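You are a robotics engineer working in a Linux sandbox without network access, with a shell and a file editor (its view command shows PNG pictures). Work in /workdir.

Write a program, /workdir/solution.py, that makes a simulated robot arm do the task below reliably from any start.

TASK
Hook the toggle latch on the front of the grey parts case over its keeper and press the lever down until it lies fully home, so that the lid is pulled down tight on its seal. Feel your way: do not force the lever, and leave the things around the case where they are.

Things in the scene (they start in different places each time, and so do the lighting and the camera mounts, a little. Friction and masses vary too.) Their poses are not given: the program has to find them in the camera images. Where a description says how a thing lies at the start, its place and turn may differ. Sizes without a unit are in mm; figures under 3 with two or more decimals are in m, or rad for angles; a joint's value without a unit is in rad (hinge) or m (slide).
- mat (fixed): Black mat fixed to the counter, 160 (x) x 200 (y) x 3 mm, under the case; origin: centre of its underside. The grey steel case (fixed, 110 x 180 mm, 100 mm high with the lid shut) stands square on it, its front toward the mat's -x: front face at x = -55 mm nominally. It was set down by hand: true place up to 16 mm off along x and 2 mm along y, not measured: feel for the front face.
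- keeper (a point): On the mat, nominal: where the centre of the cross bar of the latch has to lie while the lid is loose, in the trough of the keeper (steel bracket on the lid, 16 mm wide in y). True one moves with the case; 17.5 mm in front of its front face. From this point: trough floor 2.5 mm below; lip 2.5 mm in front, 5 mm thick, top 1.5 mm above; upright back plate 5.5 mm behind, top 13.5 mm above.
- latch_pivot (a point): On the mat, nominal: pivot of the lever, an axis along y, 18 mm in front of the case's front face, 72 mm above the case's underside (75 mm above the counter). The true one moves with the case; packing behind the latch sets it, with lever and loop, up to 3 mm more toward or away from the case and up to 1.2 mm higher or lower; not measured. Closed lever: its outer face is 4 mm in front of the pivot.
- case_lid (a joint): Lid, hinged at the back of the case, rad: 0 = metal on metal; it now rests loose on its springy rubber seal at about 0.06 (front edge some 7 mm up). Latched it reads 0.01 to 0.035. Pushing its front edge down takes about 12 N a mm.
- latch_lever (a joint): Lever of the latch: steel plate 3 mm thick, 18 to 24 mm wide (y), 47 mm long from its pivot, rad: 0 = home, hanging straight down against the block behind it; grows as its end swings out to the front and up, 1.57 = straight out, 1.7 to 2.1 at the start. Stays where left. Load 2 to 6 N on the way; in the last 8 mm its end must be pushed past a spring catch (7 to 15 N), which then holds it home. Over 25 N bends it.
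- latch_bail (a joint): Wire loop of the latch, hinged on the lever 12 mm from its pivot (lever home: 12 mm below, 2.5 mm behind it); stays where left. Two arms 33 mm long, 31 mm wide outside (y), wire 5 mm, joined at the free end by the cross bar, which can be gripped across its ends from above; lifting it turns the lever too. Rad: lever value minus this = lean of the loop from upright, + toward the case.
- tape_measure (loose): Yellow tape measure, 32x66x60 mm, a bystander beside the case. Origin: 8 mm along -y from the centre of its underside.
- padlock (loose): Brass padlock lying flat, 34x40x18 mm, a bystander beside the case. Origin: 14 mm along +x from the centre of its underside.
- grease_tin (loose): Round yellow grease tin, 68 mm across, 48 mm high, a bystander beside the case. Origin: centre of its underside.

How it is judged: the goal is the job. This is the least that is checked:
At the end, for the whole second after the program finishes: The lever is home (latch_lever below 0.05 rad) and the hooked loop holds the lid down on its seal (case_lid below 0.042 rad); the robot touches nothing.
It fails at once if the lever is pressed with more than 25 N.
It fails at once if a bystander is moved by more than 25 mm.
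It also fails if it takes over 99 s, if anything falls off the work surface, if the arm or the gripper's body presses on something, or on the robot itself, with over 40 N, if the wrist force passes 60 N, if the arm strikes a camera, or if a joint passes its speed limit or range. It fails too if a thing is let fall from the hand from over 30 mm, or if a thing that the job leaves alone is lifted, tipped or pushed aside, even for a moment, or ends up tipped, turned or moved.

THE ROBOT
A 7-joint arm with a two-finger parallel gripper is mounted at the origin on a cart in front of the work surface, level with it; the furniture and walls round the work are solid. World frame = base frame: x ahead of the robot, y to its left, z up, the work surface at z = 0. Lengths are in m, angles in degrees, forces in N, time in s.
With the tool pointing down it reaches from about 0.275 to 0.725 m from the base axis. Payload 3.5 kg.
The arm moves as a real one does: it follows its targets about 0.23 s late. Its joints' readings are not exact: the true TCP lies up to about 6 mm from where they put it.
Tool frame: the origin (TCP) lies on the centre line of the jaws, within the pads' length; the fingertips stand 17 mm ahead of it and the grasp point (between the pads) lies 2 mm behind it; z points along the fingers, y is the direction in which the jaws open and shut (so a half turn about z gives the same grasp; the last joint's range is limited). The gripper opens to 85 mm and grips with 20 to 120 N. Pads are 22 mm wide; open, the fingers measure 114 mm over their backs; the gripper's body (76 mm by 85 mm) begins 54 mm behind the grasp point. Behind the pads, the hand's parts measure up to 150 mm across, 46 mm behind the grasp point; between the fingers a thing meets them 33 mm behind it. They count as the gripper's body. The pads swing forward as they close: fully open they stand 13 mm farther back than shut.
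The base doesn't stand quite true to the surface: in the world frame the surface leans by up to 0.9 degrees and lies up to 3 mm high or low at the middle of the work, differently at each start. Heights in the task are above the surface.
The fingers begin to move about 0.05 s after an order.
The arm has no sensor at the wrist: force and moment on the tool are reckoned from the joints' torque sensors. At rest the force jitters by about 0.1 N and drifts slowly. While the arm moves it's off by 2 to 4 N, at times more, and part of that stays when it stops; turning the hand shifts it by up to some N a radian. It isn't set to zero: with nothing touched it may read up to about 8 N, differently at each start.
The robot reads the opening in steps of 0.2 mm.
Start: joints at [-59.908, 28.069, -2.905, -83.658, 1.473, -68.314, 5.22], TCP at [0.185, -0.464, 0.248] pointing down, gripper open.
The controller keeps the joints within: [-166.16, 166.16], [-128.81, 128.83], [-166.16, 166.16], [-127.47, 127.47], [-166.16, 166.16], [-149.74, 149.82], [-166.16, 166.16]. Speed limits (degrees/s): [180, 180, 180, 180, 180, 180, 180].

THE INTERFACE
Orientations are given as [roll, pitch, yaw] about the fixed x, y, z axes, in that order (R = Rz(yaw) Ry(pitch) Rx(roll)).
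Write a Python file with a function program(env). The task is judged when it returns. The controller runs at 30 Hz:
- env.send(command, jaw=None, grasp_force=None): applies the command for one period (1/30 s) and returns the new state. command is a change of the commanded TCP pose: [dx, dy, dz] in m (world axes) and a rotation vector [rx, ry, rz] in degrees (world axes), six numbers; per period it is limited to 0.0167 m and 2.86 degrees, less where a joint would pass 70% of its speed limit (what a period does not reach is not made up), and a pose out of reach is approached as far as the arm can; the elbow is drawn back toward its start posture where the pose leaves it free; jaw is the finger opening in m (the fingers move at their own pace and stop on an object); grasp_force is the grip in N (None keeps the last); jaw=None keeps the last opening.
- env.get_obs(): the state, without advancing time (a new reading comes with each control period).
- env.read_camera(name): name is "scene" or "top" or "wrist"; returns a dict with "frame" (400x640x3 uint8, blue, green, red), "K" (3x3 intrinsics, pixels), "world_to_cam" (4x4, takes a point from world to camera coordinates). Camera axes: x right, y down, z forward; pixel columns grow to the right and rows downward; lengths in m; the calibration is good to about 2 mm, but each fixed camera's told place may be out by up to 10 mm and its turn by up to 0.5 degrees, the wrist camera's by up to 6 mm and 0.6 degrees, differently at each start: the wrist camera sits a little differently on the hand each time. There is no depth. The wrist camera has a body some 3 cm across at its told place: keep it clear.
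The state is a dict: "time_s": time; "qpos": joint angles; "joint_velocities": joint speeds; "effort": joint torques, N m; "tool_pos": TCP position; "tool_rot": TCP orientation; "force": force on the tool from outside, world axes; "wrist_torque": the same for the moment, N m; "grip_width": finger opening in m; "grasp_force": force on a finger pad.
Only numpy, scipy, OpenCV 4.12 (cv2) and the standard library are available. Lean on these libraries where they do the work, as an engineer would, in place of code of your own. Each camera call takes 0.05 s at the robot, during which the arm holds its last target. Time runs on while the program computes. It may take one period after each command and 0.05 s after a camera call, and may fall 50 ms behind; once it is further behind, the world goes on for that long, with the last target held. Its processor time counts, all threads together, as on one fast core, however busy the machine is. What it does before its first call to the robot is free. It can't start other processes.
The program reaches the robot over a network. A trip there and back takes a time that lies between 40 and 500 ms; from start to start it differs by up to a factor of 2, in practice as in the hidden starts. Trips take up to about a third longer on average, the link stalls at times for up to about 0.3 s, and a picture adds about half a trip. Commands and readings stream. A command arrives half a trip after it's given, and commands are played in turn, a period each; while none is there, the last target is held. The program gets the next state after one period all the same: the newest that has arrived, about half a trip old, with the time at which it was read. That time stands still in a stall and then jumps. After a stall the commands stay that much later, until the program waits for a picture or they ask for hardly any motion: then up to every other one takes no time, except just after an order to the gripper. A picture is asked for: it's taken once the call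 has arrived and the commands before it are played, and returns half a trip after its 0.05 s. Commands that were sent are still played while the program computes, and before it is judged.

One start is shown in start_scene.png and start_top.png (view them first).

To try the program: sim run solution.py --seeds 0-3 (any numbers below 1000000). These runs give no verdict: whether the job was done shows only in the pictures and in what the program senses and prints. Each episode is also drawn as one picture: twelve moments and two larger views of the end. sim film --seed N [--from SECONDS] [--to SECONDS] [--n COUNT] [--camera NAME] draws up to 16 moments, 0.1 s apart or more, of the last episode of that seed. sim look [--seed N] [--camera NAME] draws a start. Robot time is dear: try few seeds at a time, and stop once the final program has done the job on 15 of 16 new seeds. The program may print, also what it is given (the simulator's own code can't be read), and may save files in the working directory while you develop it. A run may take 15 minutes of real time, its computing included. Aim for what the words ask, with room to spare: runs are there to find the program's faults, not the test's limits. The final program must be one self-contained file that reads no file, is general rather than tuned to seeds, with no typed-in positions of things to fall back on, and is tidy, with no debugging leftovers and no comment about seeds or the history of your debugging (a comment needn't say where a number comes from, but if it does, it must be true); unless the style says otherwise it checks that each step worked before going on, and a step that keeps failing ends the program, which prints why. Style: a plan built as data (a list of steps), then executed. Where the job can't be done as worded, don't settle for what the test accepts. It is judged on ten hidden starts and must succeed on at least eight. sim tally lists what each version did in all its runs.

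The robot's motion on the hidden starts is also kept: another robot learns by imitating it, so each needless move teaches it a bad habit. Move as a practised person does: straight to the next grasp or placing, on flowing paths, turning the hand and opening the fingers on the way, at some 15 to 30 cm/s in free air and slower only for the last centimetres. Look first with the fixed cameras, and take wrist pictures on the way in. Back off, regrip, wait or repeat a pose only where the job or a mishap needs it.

View /workdir/start_scene.png

View /workdir/start_top.png

```bash
cd /workdir; ls -la; sim --help; sim run --help; sim film --help; sim look --help; nproc; python3 -c "import matplotlib; print(matplotlib.__version__)"
```

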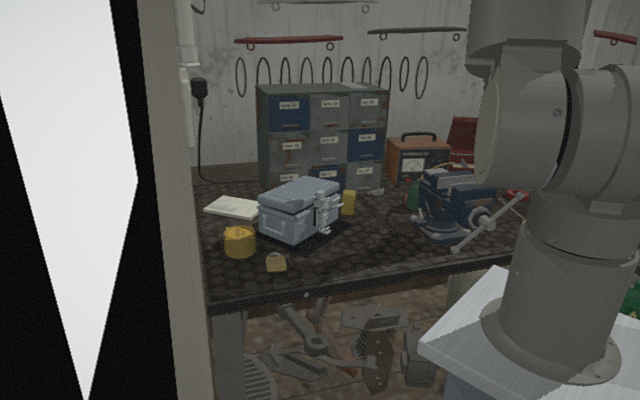

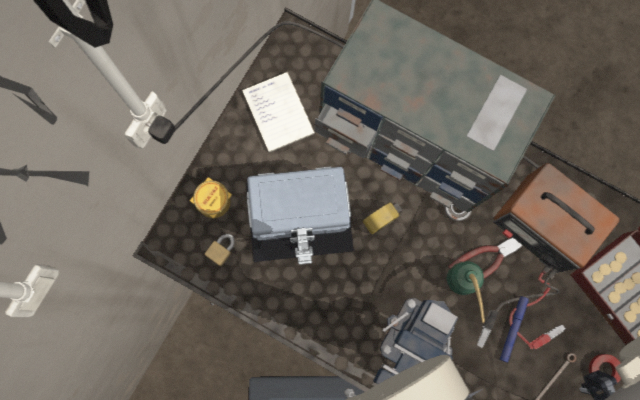

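```text
total 836
drwxr-xr-x  3 agent agent   4096 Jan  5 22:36 .
drwxr-xr-x 23 root  root    4096 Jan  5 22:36 ..
drwxr-xr-x  2 agent agent   4096 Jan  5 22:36 pics
-rw-r--r--  1 agent agent 430573 Jan  1  1970 start_scene.png
-rw-r--r--  1 agent agent 406277 Jan  1  1970 start_top.png
usage: sim [-h] {run,look,film,tally} ...

positional arguments:
  {run,look,film,tally}

options:
  -h, --help            show this help message and exit
usage: sim run [-h] [--seeds SEEDS] [--film] program

positional arguments:
  program

options:
  -h, --help     show this help message and exit
  --seeds SEEDS
  --film
usage: sim film [-h] [--seed SEED] [--from START] [--to STOP] [--n N]
                [--camera CAMERA]

options:
  -h, --help       show this help message and exit
  --seed SEED
  --from START
  --to STOP
  --n N
  --camera CAMERA
usage: sim look [-h] [--seed SEED] [--camera CAMERA]

options:
  -h, --help       show this help message and exit
  --seed SEED
  --camera CAMERA
4
Traceback (most recent call last):
  File "<string>", line 1, in <module>
    import matplotlib; print(matplotlib.__version__)
    ^^^^^^^^^^^^^^^^^
ModuleNotFoundError: No module named 'matplotlib'
```

```bash
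cd /workdir; mkdir -p data; cat > cap.py <<'E'
import numpy as np, cv2, pickle, time, os
def program(env):
    o=env.get_obs(); print(o)
    d={n:env.read_camera(n) for n in ("scene","top","wrist")}
    d['obs']=o
    n=len([f for f in os.listdir('/workdir/data') if f.startswith('start')])
    pickle.dump(d,open('/workdir/data/start%d.pkl'%n,'wb'))
    np.set_printoptions(precision=4,suppress=True)
    for n in ("scene","top","wrist"):
        print(n,d[n]['K'],np.linalg.inv(d[n]['world_to_cam']))
    print(env.get_obs()['time_s'])
E
time sim run cap.py --seeds 0; ls data pics; for s in 1 2 3 4 5 6; do sim look --seed $s --camera top; done; ls pics
```

```text
seed 0: ran (1.75 s)
  peaks (forces smoothed over 0.04 s; joint_speed as a share of its limit): {'wrist_N': 0.06, 'joint_speed': 0.0}
  printed:
    {'time_s': 0.0, 'qpos': array([-59.90326392,  28.07182245,  -2.80289655, -84.03138981,
             1.53066488, -68.31303575,   5.2198084 ]), 'joint_velocities': array([-0.06781226, -0.07228579, -0.05047594,  0.01577709,  0.08035016,
            0.25017497,  0.02969314]), 'effort': array([ -2.46209323, -77.75072988,  -9.6787308 ,  25.76749348,
            -3.5009312 ,   0.75640841,   0.15576672]), 'tool_pos': array([ 0.1851361 , -0.46129736,  0.24604021]), 'tool_rot': array([-179.935203  ,    0.38916967,  -68.17090684]), 'force': array([ 2.70115818,  3.57518819, -5.8853262 ]), 'wrist_torque': array([ 0.56324387, -0.18728455,  0.14260472]), 'grasp_force': 0.0, 'grip_width': 0.085324}
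    scene [[414.6977   0.     313.842 ]
     [  0.     414.6977 196.6681]
     [  0.       0.       1.    ]] [[-0.7338 -0.2429  0.6344 -0.0936]
     [-0.6786  0.3045 -0.6684  0.6299]
     [-0.0308 -0.921  -0.3883  0.4574]
     [ 0.      0.      0.      1.    ]]
    top [[710.3086   0.     311.7847]
     [  0.     710.3086 205.6002]
     [  0.       0.       1.    ]] [[-0.0002 -0.9884  0.1522  0.3517]
     [-1.      0.0012  0.0064  0.0143]
     [-0.0065 -0.1522 -0.9883  1.3905]
     [ 0.      0.      0.      1.    ]]
    wrist [[396.6355   0.     317.1068]
     [  0.     396.6355 200.8737]
     [  0.       0.       1.    ]] [[-0.9285 -0.3529 -0.1157  0.1935]
     [-0.3714  0.8814  0.292  -0.5441]
     [-0.001   0.3141 -0.9494  0.3713]
     [ 0.      0.      0.      1.    ]]
    0.4167
1 run
data:
start0.pkl

pics:
picture: /workdir/pics/look_1.png
picture: /workdir/pics/look_2.png
picture: /workdir/pics/look_3.png
picture: /workdir/pics/look_4.png
picture: /workdir/pics/look_5.png
picture: /workdir/pics/look_6.png
look_1.png
look_2.png
look_3.png
look_4.png
look_5.png
look_6.png

real	0m7.137s
user	0m0.022s
sys	0m0.015s
```

```bash
cd /workdir; python3 -c "
import cv2,numpy as np
im=[cv2.imread('pics/look_%d.png'%i) for i in range(1,7)]
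print(im[0].shape)
cv2.imwrite('m.png',np.vstack([np.hstack(im[i:i+2]) for i in (0,2,4)]))
a=cv2.imread('start_top.png')[150:280,200:400];b=cv2.imread('start_scene.png')[150:280,200:400]
cv2.imwrite('z.png',np.vstack([cv2.resize(x,None,fx=6,fy=6,interpolation=cv2.INTER_CUBIC) for x in (a,b)]))
"
```

View /workdir/m.png

View /workdir/z.png

```text
(400, 640, 3)
```

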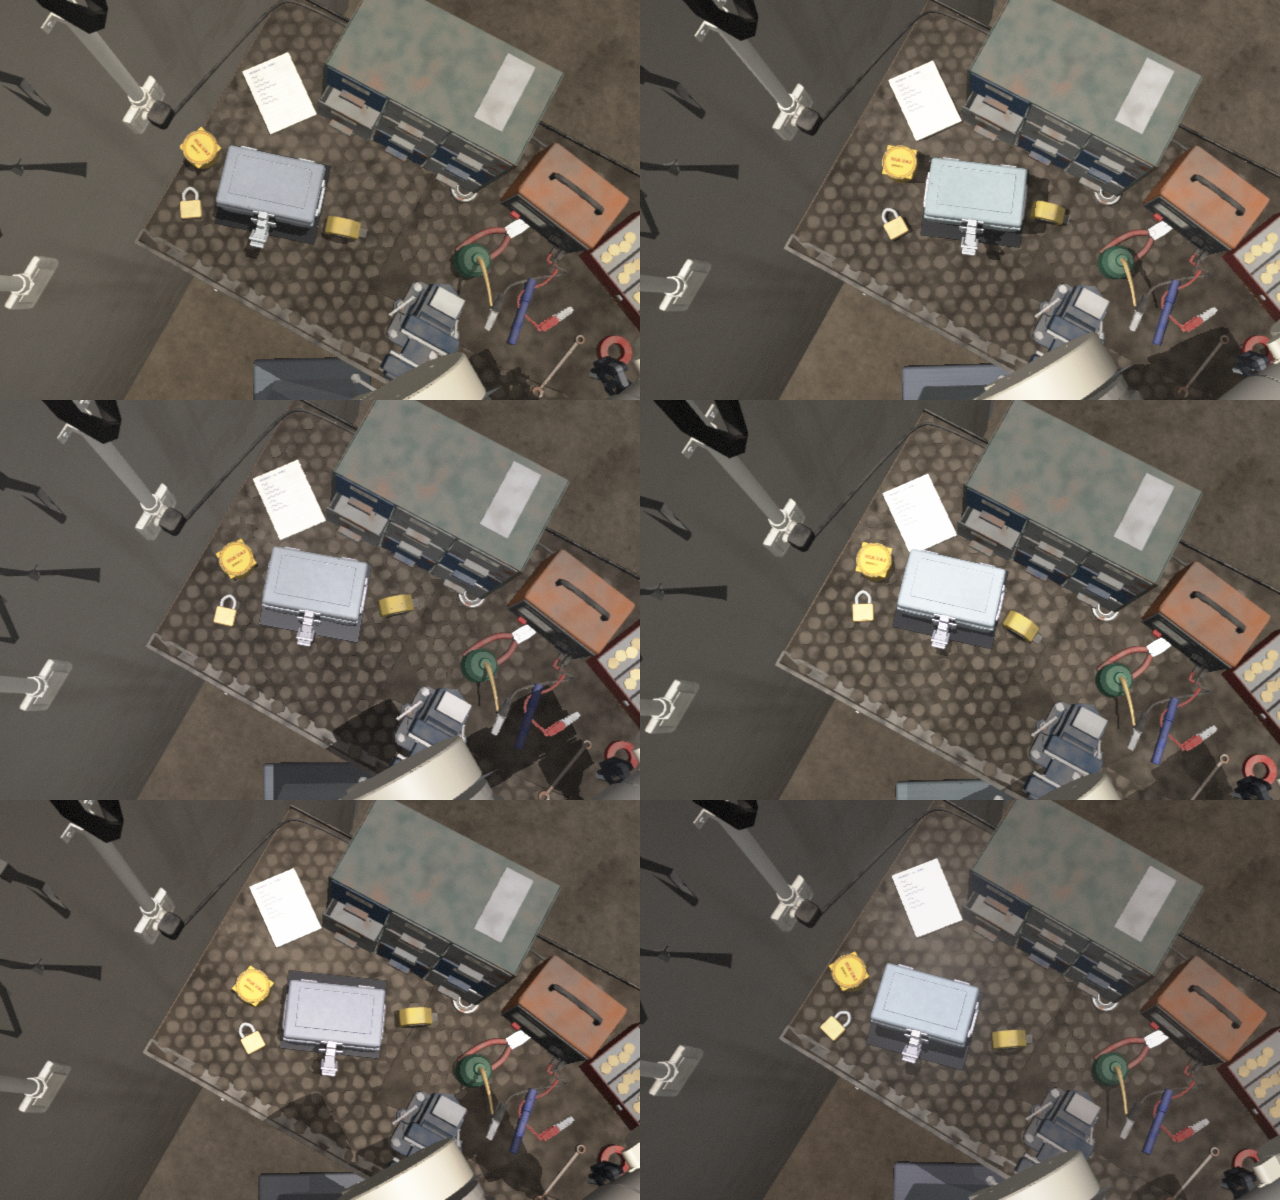

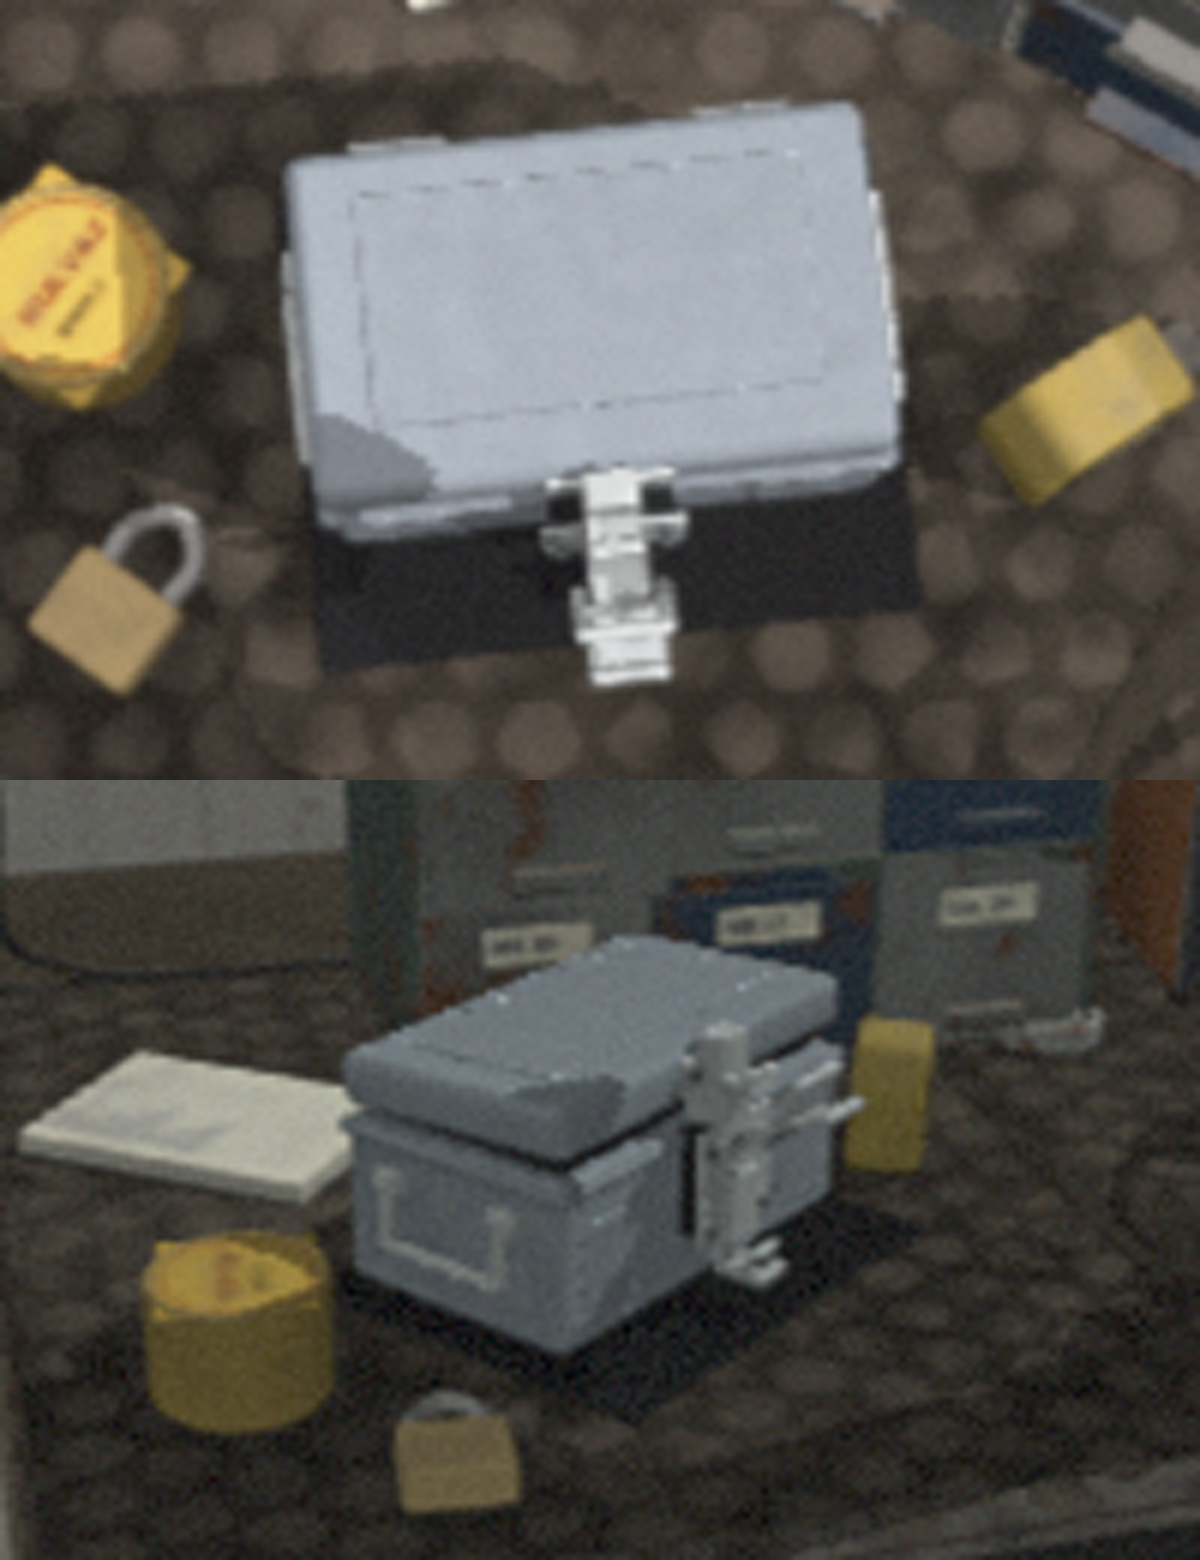

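```bash
cd /workdir; cat > common.py <<'E'
import numpy as np, cv2
from scipy.spatial.transform import Rotation as Rot, Slerp
def project(shot,pts):
    T=shot['world_to_cam']; c=np.asarray(pts)@T[:3,:3].T+T[:3,3]
    u=c@shot['K'].T
    return u[...,:2]/u[...,2:]
def find_case(shot):
    res=0.002
    xs=np.arange(0.25,0.80,res); ys=np.arange(-0.35,0.40,res)
    X,Y=np.meshgrid(xs,ys,indexing='ij')
    uv=project(shot,np.dstack([X,Y,np.full_like(X,0.105)])).astype(np.float32)
    g=shot['frame'].min(axis=2).astype(np.float32)
    plan=np.sqrt(cv2.remap(g,uv[...,0],uv[...,1],cv2.INTER_LINEAR,borderMode=cv2.BORDER_REPLICATE))
    n=62
    a,b=np.meshgrid(np.arange(-n,n+1)*res,np.arange(-n,n+1)*res,indexing='ij')
    best=(-1,)
    for yaw in np.radians(np.arange(-40,41,2)):
        u=a*np.cos(yaw)+b*np.sin(yaw); v=-a*np.sin(yaw)+b*np.cos(yaw)
        d=np.minimum(np.maximum(abs(u)-0.056,abs(v)-0.091),np.maximum(abs(u+0.085)-0.033,abs(v)-0.013))
        t=np.clip(0.5-d/res,0,1).astype(np.float32); m=(d<0.016).astype(np.float32)
        r=np.nan_to_num(cv2.matchTemplate(plan,t,cv2.TM_CCOEFF_NORMED,mask=m))
        _,s,_,(j,i)=cv2.minMaxLoc(r)
        if s>best[0]: best=(s,xs[i+n],ys[j+n],yaw)
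    return best
def hand(yaw,tilt):
    return Rot.from_euler('xyz',[np.pi,-np.radians(tilt),yaw])
class Arm:
    def __init__(s,env):
        s.env=env; s.o=env.get_obs(); s.p=np.array(s.o['tool_pos']); s.R=Rot.from_euler('xyz',s.o['tool_rot'],degrees=True); s.log=[]
    def step(s,p=None,R=None,**k):
        p=s.p if p is None else p; R=s.R if R is None else R
        s.o=s.env.send(np.r_[p-s.p,(R*s.R.inv()).as_rotvec(degrees=True)],**k); s.p=p; s.R=R
        s.log.append(dict(s.o,cmd=p.copy()))
    def move(s,p,R,T,**k):
        p0=s.p; sl=Slerp([0,1],Rot.concatenate([s.R,R])); n=int(T*30)
        for i in range(1,n+1):
            t=i/n; u=t**3*(10-15*t+6*t*t)
            s.step(p0+(np.array(p)-p0)*u,sl(u),**k); k={}
    def wait(s,T,**k):
        for i in range(int(T*30)): s.step(**k); k={}
E
cat > t1.py <<'E'
from common import *
import pickle,time
d=pickle.load(open('data/start0.pkl','rb'))
t=time.time();print(find_case(d['top']),time.time()-t)
for i in range(1,7):
    s=dict(d['top'],frame=cv2.imread('pics/look_%d.png'%i)); r=find_case(s); print(np.round(r[:3],3),np.degrees(r[3]))
def tri(a,b):
    P=[d[n]['K']@d[n]['world_to_cam'][:3] for n in ('scene','top')]
    X=cv2.triangulatePoints(P[0],P[1],np.float64(a),np.float64(b)); return (X[:3]/X[3]).ravel()
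print('vice',tri((436,172),(441,317)),tri((480,178),(425,355)))
print(abs(d['top']['frame'].astype(int)-cv2.imread('start_top.png')).mean())
cv2.imwrite('z.png',np.vstack([np.hstack([d['top']['frame'],d['scene']['frame']]),cv2.resize(d['wrist']['frame'],None,fx=2,fy=2)]))
E
python3 t1.py
```

View /workdir/z.png

```text
(0.903290867805481, np.float64(0.5380000000000003), np.float64(-0.06799999999999973), np.float64(-0.13962634015954636)) 0.5026025772094727
[0.886 0.592 0.098] -12.000000000000002
[ 0.906  0.576 -0.018] -6.000000000000001
[0.905 0.592 0.016] -10.0
[0.854 0.584 0.024] -12.000000000000002
[ 0.905  0.534 -0.018] -6.000000000000001
[0.9   0.556 0.07 ] -16.0
vice [ 0.34096133 -0.20786865  0.12812202] [ 0.26445902 -0.1808009   0.13997623]
34.66436328125
```

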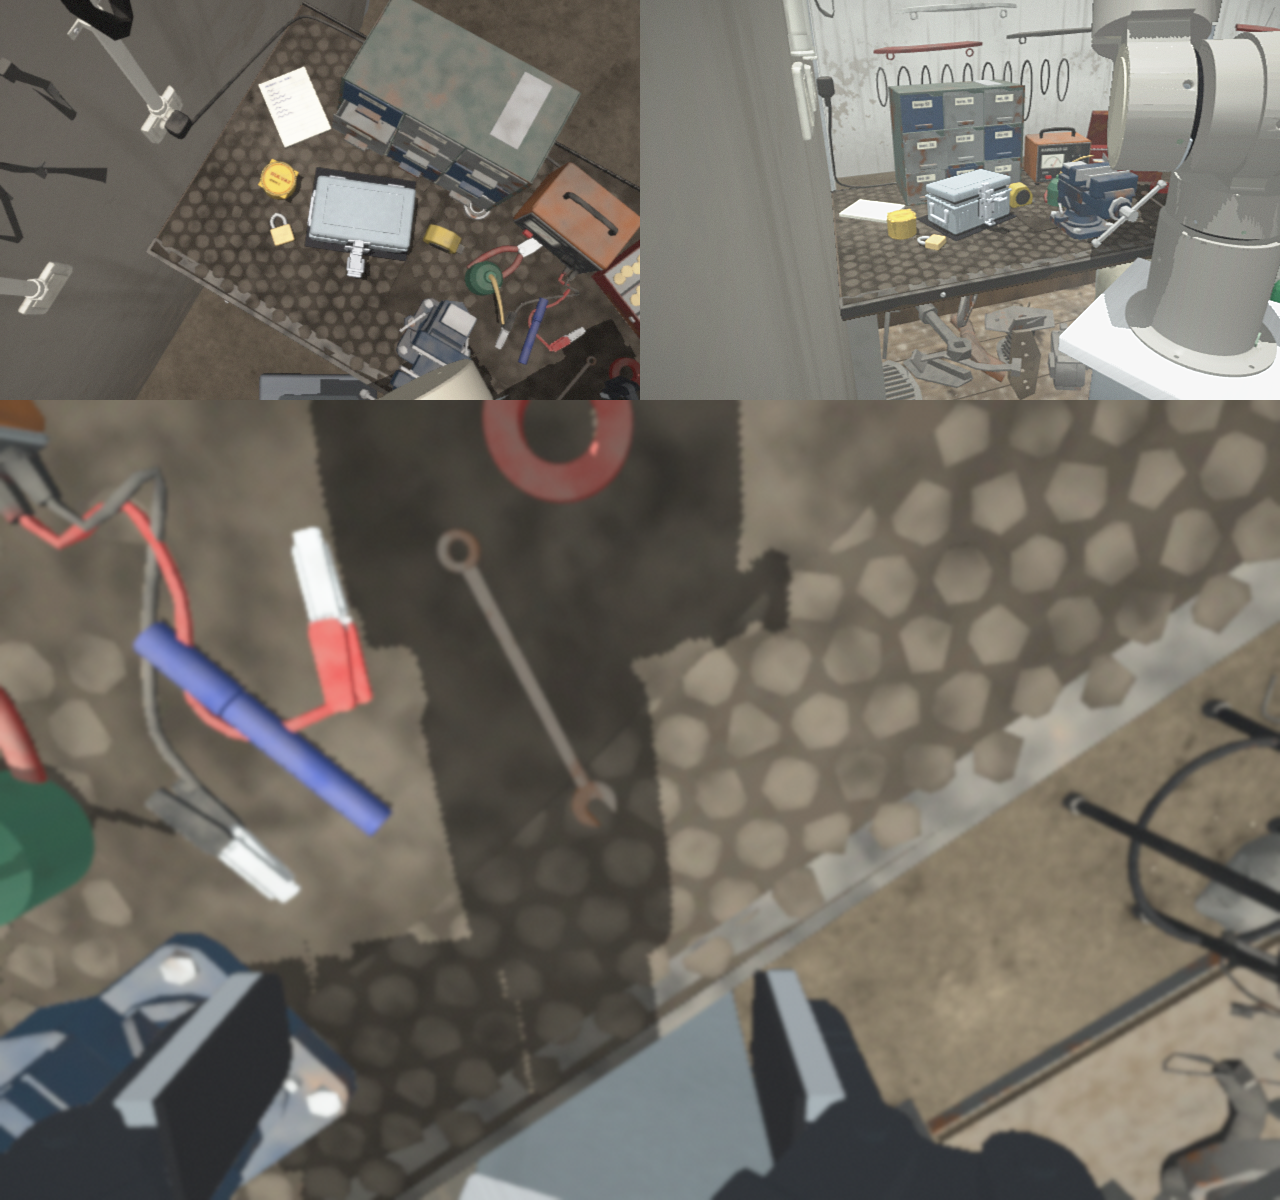

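```bash
cd /workdir; cat > ex1_body.py <<'E'
import pickle,os
def program(env):
    top=env.read_camera('top'); scene=env.read_camera('scene'); w0=env.read_camera('wrist')
    s,x,y,yaw=find_case(top); print(s,x,y,yaw)
    A=Arm(env); Rc=Rot.from_euler('z',yaw); w0['obs']=A.o
    P=np.array([x,y,0.075])+Rc.apply([-0.073,0,0])
    shots=[w0]
    def snap():
        A.wait(0.9); d=env.read_camera('wrist'); A.step(); d['obs']=A.o; shots.append(d)
        print(A.o['time_s'],np.round((A.o['tool_pos']-A.p)*1000,2),np.round(A.o['qpos']),np.round(A.o['force'],1))
    A.move(P+Rc.apply([-0.05,0,0.15]),hand(yaw,20),2.5,jaw=0.05); snap()
    A.move(P+Rc.apply([-0.045,0,0.075]),hand(yaw,20),1.2); snap()
    A.move(P+Rc.apply([-0.045,0,0.065]),hand(yaw,0),1.2); snap()
    A.move(P+Rc.apply([-0.075,0,0.04]),hand(yaw,45),1.8); snap()
    A.move(P+Rc.apply([-0.06,0.06,0.04]),hand(yaw-1.1,45),2.2); snap()
    A.move(P+Rc.apply([-0.06,0.06,0.04]),hand(yaw-1.1,45),0.3,jaw=0); snap()
    n=len([f for f in os.listdir('/workdir/data') if f.startswith('ex')])
    pickle.dump(dict(top=top,scene=scene,shots=shots,log=A.log,P=P,yaw=yaw),open('/workdir/data/ex%d.pkl'%n,'wb'))
E
cat common.py ex1_body.py > ex1.py; sim run ex1.py --seeds 1; python3 -c "
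import pickle,cv2,numpy as np
d=pickle.load(open('data/ex0.pkl','rb'));im=[cv2.resize(s['frame'],None,fx=1.5,fy=1.5,interpolation=cv2.INTER_CUBIC) for s in d['shots'][1:]]
cv2.imwrite('m.png',np.vstack([np.hstack(im[i:i+2]) for i in (0,2,4)]))"
```

View /workdir/m.png

```text
seed 1: stopped at 13.50 s: the arm or the gripper's body pressed on something with over 40 N (arm wrist1 on wall_y0_c0) (13.5 s, 0.38 s of it while the program computed)
  peaks (forces smoothed over 0.04 s; joint_speed as a share of its limit): {'wrist_N': 9.52, 'joint_speed': 0.53}
  printed:
    0.8866296410560608 0.5540000000000003 0.08400000000000041 -0.24434609527920614
    4.425 [-0.63 -1.01  4.04] [  39.   14.   -8. -119.  -23.  -35.   63.] [ 0.6  1.9 -1.1]
    6.7333 [-0.51 -0.87  4.08] [  48.   29.  -21. -120.  -15.  -19.   59.] [-0.4  1.2  1. ]
    9.0333 [-0.64 -0.98  4.06] [  24.   30.   -4. -102.    2.  -48.   34.] [ 2.6  0.3 -0. ]
    11.9333 [-0.67 -0.91  3.96] [  85.   62.  -41. -127.   39.   15.   41.] [-0.4  1.5  0.3]
seed 1 drawn, picture: /workdir/pics/film_2_1.png
1 run
Traceback (most recent call last):
  File "<string>", line 3, in <module>
    d=pickle.load(open('data/ex0.pkl','rb'));im=[cv2.resize(s['frame'],None,fx=1.5,fy=1.5,interpolation=cv2.INTER_CUBIC) for s in d['shots'][1:]]
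                  ~~~~^^^^^^^^^^^^^^^^^^^^^
FileNotFoundError: [Errno 2] No such file or directory: 'data/ex0.pkl'
```

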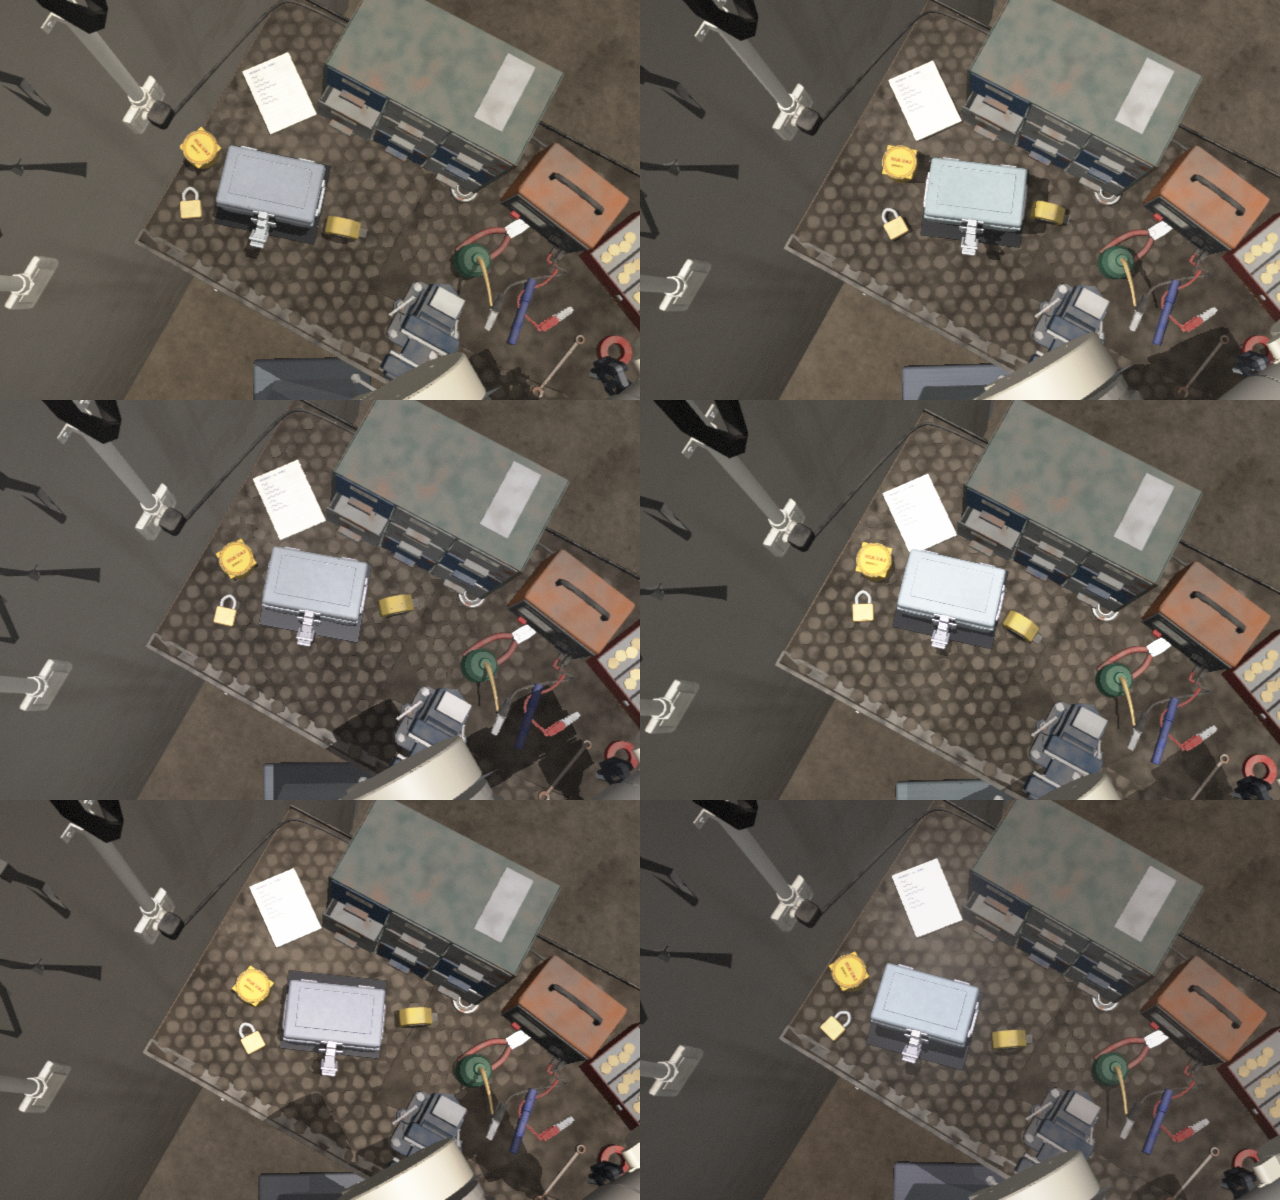

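View /workdir/pics/film_2_1.png

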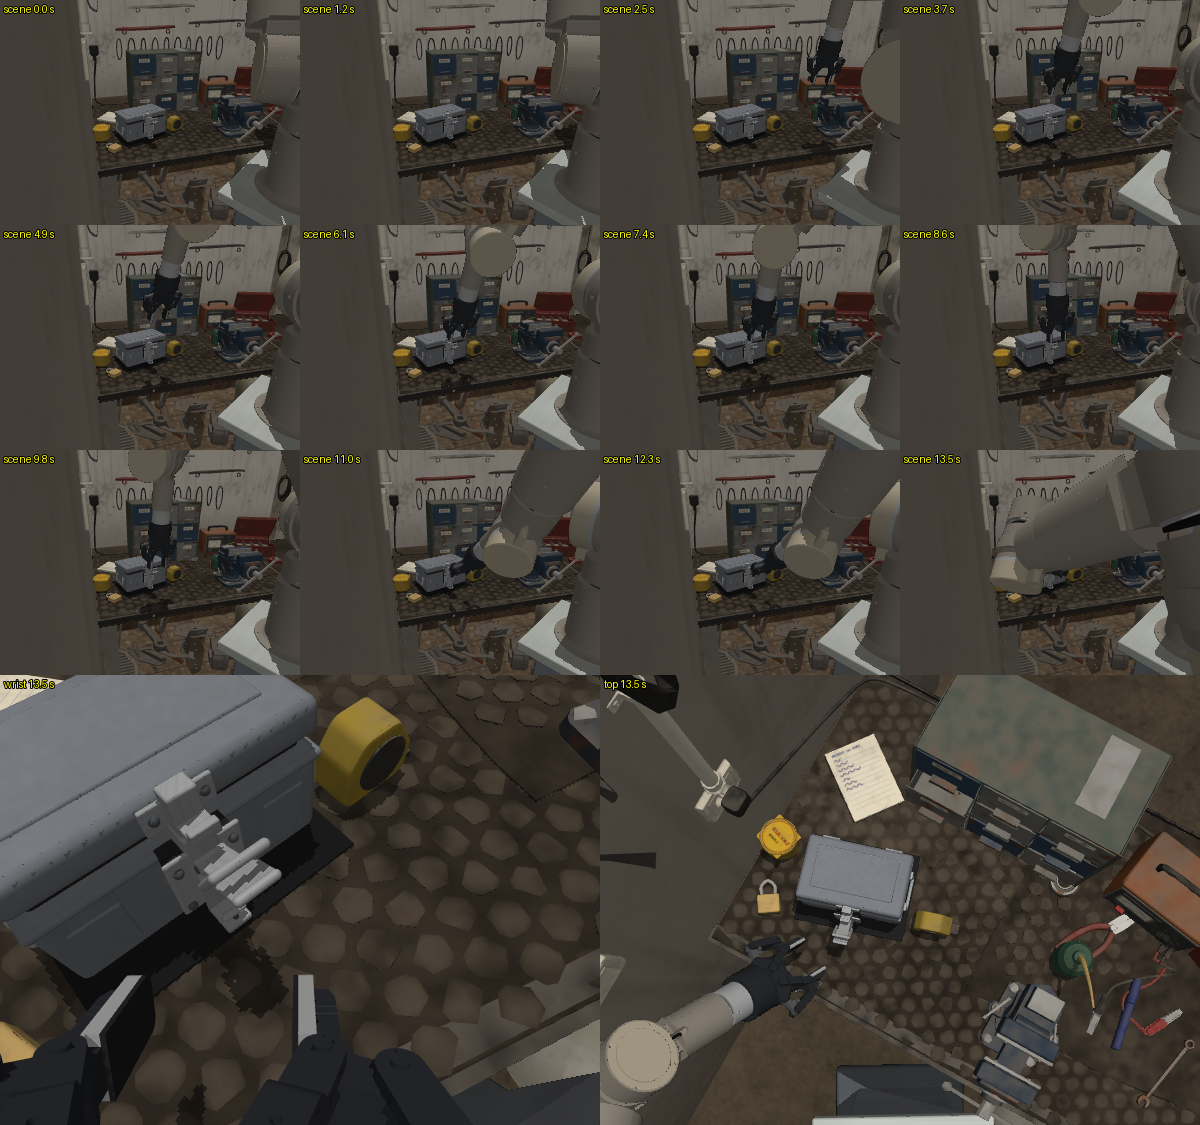

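```bash
cd /workdir; sim film --seed 1 --camera wrist --from 4.4 --to 13.5 --n 5; ls pics
```

```text
picture: /workdir/pics/part_0_1.png
film_2_1.png
look_1.png
look_2.png
look_3.png
look_4.png
look_5.png
look_6.png
part_0_1.png
```

View /workdir/pics/part_0_1.png

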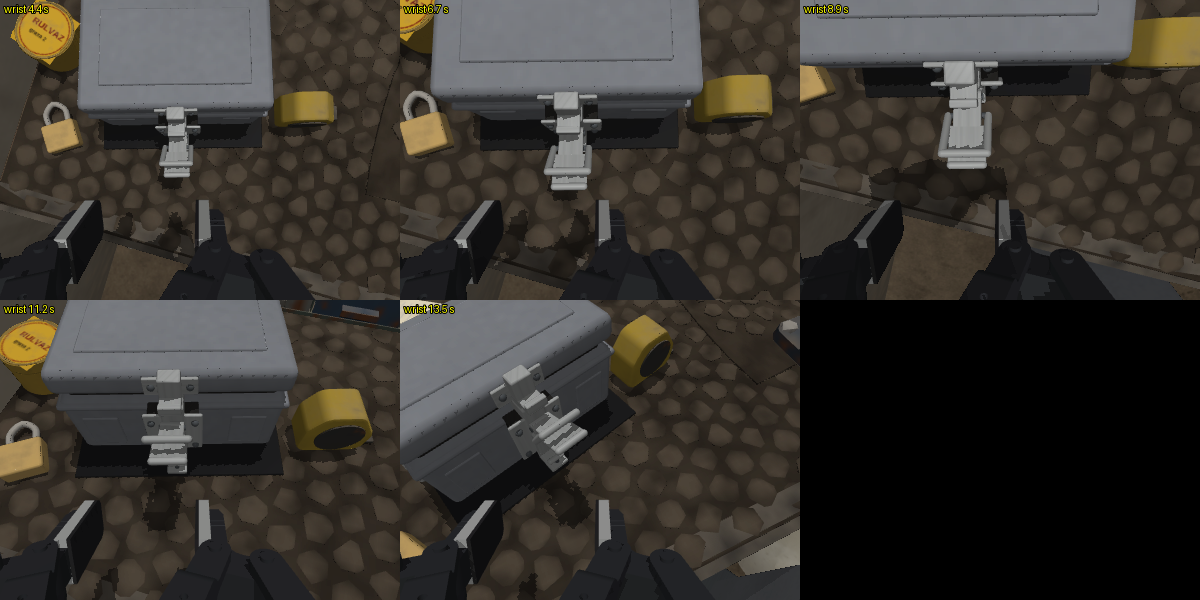

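```bash
cd /workdir; cat > ex1_body.py <<'E'
import pickle,os
def program(env):
    n=len([f for f in os.listdir('/workdir/data') if f.startswith('ex')])
    o0=env.get_obs()
    top=env.read_camera('top'); scene=env.read_camera('scene'); w0=env.read_camera('wrist')
    s,x,y,yaw=find_case(top); print(s,x,y,yaw)
    A=Arm(env); Rc=Rot.from_euler('z',yaw); w0['obs']=A.o
    print(o0['tool_pos'],A.o['time_s'],A.o['tool_pos']); A.wait(0.4); print([(l['time_s'],np.round(l['tool_pos'],4)) for l in A.log[::3]])
    P=np.array([x,y,0.075])+Rc.apply([-0.073,0,0])
    shots=[w0]
    def snap():
        A.wait(0.5); d=env.read_camera('wrist'); A.step(); d['obs']=A.o; shots.append(d)
        print(A.o['time_s'],np.round((A.o['tool_pos']-A.p)*1000,2),np.round(A.o['qpos']),np.round(A.o['force'],1),A.o['grip_width'])
        pickle.dump(dict(top=top,scene=scene,shots=shots,log=A.log,P=P,yaw=yaw),open('/workdir/data/ex%d.pkl'%n,'wb'))
    A.move(P+Rc.apply([-0.05,-0.08,0.11]),hand(yaw,15),2.5,jaw=0.05); snap()
    A.move(P+Rc.apply([-0.05,-0.04,0.07]),hand(yaw,15),1.0); snap()
    A.move(P+Rc.apply([-0.05,0,0.065]),hand(yaw,15),1.0); snap()
    A.move(P+Rc.apply([-0.04,0,0.065]),hand(yaw,0),1.0); snap()
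    A.move(P+Rc.apply([-0.02,-0.0,0.075]),hand(yaw-1.57,-25),2.2); snap()
    A.move(P+Rc.apply([-0.085,0,0.065]),hand(yaw,15),2.2)
    A.move(P+Rc.apply([-0.09,0,-0.01]),hand(yaw,15),1.0,jaw=0.031); snap()
    A.move(P+Rc.apply([-0.09,-0.035,-0.01]),hand(yaw,15),0.8,jaw=0); snap()
E
cat common.py ex1_body.py > ex1.py; sim run ex1.py --seeds 3; python3 -c "
import pickle,cv2,numpy as np
d=pickle.load(open('data/ex0.pkl','rb'));im=[s['frame'] for s in d['shots']]
cv2.imwrite('m.png',np.vstack([np.hstack(im[i:i+2]) for i in (0,2,4,6)]))"
```

View /workdir/m.png

```text
seed 3: ran (19.95 s, 0.43 s of it while the program computed)
  peaks (forces smoothed over 0.04 s; joint_speed as a share of its limit): {'wrist_N': 0.71, 'joint_speed': 0.26}
  printed:
    0.9019411206245422 0.5700000000000003 3.3306690738754696e-16 -0.20943951023931956
    [ 0.18525259 -0.46129034  0.24603905] 1.025 [ 0.18524519 -0.4612975   0.2460627 ]
    [(1.0583, array([ 0.1852, -0.4613,  0.2461])), (1.1667, array([ 0.1852, -0.4613,  0.2461])), (1.2583, array([ 0.1852, -0.4613,  0.2461])), (1.3583, array([ 0.1852, -0.4613,  0.2461]))]
    4.7 [ 0.53 -3.15  2.34] [   7.   16.   -5. -120.   -5.  -30.   19.] [-1.7 -0.1  1.3] 0.049965999999999997
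    6.45 [ 0.62 -3.05  2.39] [  19.   24.  -12. -119.   -1.  -23.   22.] [0.5 1.  0.7] 0.049965999999999997
    8.275 [ 0.14 -3.13  2.23] [  28.   28.  -16. -115.    2.  -24.   25.] [ 0.5 -0.7 -0.2] 0.049965999999999997
    10.025 [ 0.03 -2.9   2.22] [ 15.  32.  -7. -99.   5. -49.  18.] [-0.7  0.6  0.3] 0.049965999999999997
    12.9917 [ 0.19 -2.95  2.28] [ -6.  34.  -6. -93.  34. -58.  72.] [ 1.5 -0.6 -0.7] 0.049965999999999997
    16.975 [ 0.3  -3.17  2.3 ] [  30.   36.  -15. -124.    8.   -7.   24.] [-1.4  0.6 -0.2] 0.031042
    18.5333 [ 0.47 -2.92  2.79] [  24.   35.  -15. -125.   14.   -7.   12.] [ 2.  -0.7 -0. ] 0.0
seed 3 drawn, picture: /workdir/pics/film_3_3.png
1 run
```

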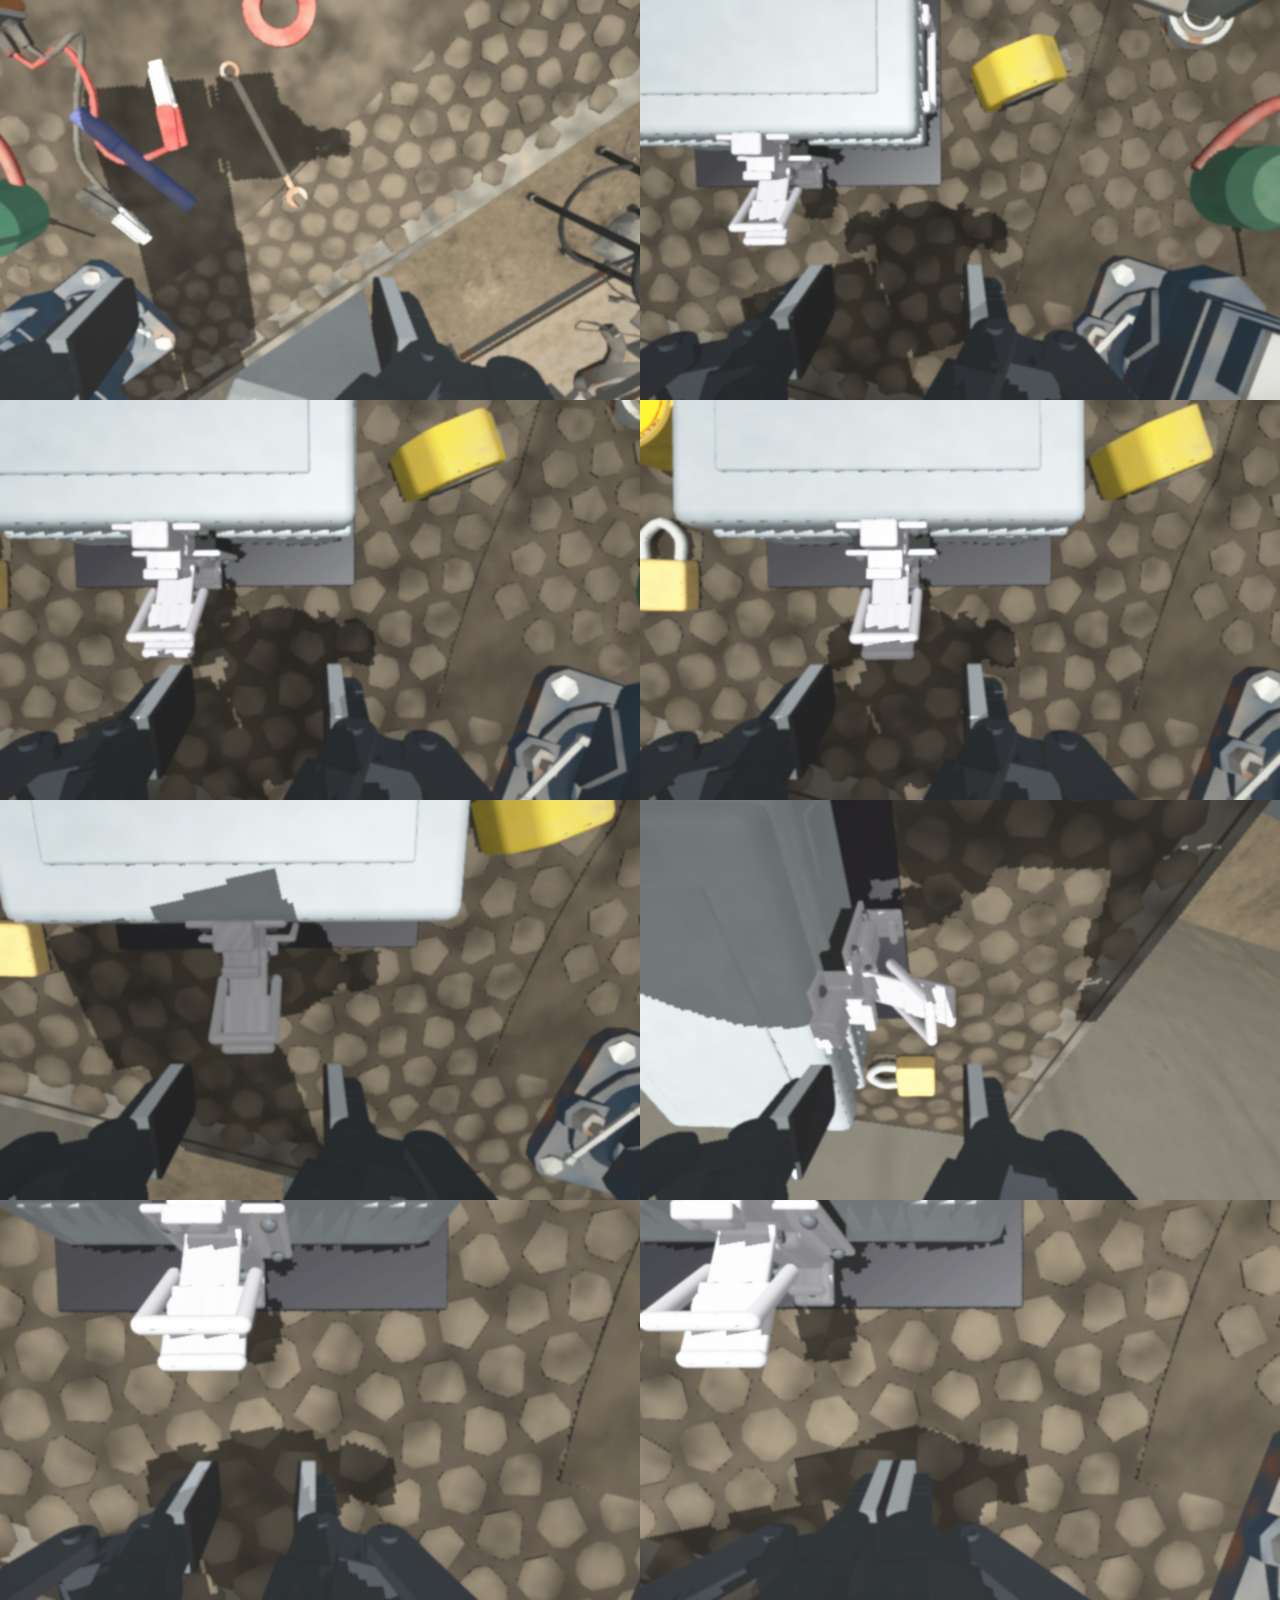

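```bash
cd /workdir; cat > zoom.py <<'E'
import pickle,cv2,numpy as np
from common import *
d=pickle.load(open('data/ex0.pkl','rb'))
out=[]
for i,(x,y) in zip((2,3,4,5,6,7),((80,100),(160,100),(150,100),(150,90),(120,0),(0,0))):
    f=d['shots'][i]['frame'][y:y+180,x:x+200]
    f=(255*(f/255.)**1.3).astype(np.uint8)
    f=cv2.resize(f,None,fx=3.3,fy=3.3,interpolation=cv2.INTER_CUBIC); out.append(f)
cv2.imwrite('z.png',np.vstack([np.hstack(out[:3]),np.hstack(out[3:])]))
np.set_printoptions(precision=2,suppress=True)
for s in d['shots']+[dict(pickle.load(open('data/start0.pkl','rb'))['wrist'],obs=pickle.load(open('data/start0.pkl','rb'))['obs'])]:
    o=s['obs'];T=np.eye(4);T[:3,:3]=Rot.from_euler('xyz',o['tool_rot'],degrees=True).as_matrix();T[:3,3]=o['tool_pos']
    C=np.linalg.inv(s['world_to_cam']@T); print(C[:3,3]*1000,Rot.from_matrix(C[:3,:3]).as_euler('xyz',degrees=True),s['K'][[0,1,0,1],[0,1,2,2]],o['tool_rot'])
L=d['log']
from scipy.optimize import least_squares
q=np.radians([l['qpos'] for l in L[::5]]);p=np.array([l['tool_pos'] for l in L[::5]]);Rm=Rot.from_euler('xyz',[l['tool_rot'] for l in L[::5]],degrees=True)
import itertools
for sg in itertools.product((1,-1),repeat=2):
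    R=Rot.identity(len(q));cols=[np.tile(np.eye(3),(len(q),1,1))[:,:,2:]]
    for j,(ax,s) in enumerate(zip('zyzyzyz',(1,1,1,sg[0],1,sg[1],1))):
        R=R*Rot.from_euler(ax,s*q[:,j:j+1]); cols.append(R.as_matrix()[:,:,[0,2]] if j%2 else R.as_matrix()[:,:,[0,1]])
    A=np.concatenate(cols,2).reshape(-1,15);x=np.linalg.lstsq(A,p.ravel(),rcond=None)[0]
    print(sg,np.std(A@x-p.ravel())*1000,x*1000,(R.inv()*Rm).as_euler('xyz',degrees=True)[[0,50]])
E
python3 zoom.py
```

View /workdir/z.png

```text
[  79.07   22.9  -125.81] [-17.92   0.01  90.03] [396.64 396.64 317.11 200.87] [-179.93    0.38  -68.16]
[  78.88   23.08 -125.83] [-17.95   0.02  90.03] [396.64 396.64 317.11 200.87] [179.97 -15.45 -12.1 ]
[  78.82   23.1  -125.81] [-17.97   0.03  90.04] [396.64 396.64 317.11 200.87] [179.99 -15.46 -12.11]
[  79.07   23.   -125.82] [-17.92   0.01  90.04] [396.64 396.64 317.11 200.87] [179.96 -15.38 -12.1 ]
[  78.96   22.95 -125.88] [-17.9    0.01  90.03] [396.64 396.64 317.11 200.87] [179.93  -0.38 -12.05]
[  78.99   22.86 -125.76] [-17.93   0.01  90.02] [396.64 396.64 317.11 200.87] [ 179.9    24.64 -102.04]
[  79.22   22.88 -125.91] [-17.88  -0.03  90.03] [396.64 396.64 317.11 200.87] [179.99 -15.41 -12.12]
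[  78.49   22.2  -125.33] [-17.99  -0.01  89.93] [396.64 396.64 317.11 200.87] [-179.97  -15.46  -12.13]
[  79.07   22.91 -125.83] [-17.92   0.01  90.03] [396.64 396.64 317.11 200.87] [-179.94    0.39  -68.17]
(1, 1) 9.714781604272046 [ 247.96  195.4    91.36 -255.47 -248.81  604.93  -82.01   54.34  154.2
   62.12  -68.69   30.73 -239.36    9.37    5.94] [[  12.09   54.5  -173.76]
 [  44.     54.62 -156.43]]
(1, -1) 9.490946649030608 [ 264.49  -16.22   25.26 -125.48  -49.55  865.81   32.71   25.56  231.11
  331.18  -78.52 -134.92  -84.64   26.49  -33.33] [[-175.92  -11.59  -11.99]
 [-179.7    19.02  -41.42]]
(-1, 1) 6.44259426676709 [ 193.3    72.31    1.31 -210.62  172.67  194.05   63.06 -271.36  455.11
  176.07  -96.62  -79.77  -90.46   23.6   -24.23] [[-175.09  -43.15  -12.38]
 [-113.41  -70.9   -85.39]]
(-1, -1) 1.3336995249025565e-12 [344.71   0.   119.4    0.   416.69  -0.   -99.33   0.   331.13  -0.
 -76.06   0.   344.09  -0.    -0.  ] [[ -0.   0. 180.]
 [  0.   0. 180.]]
```

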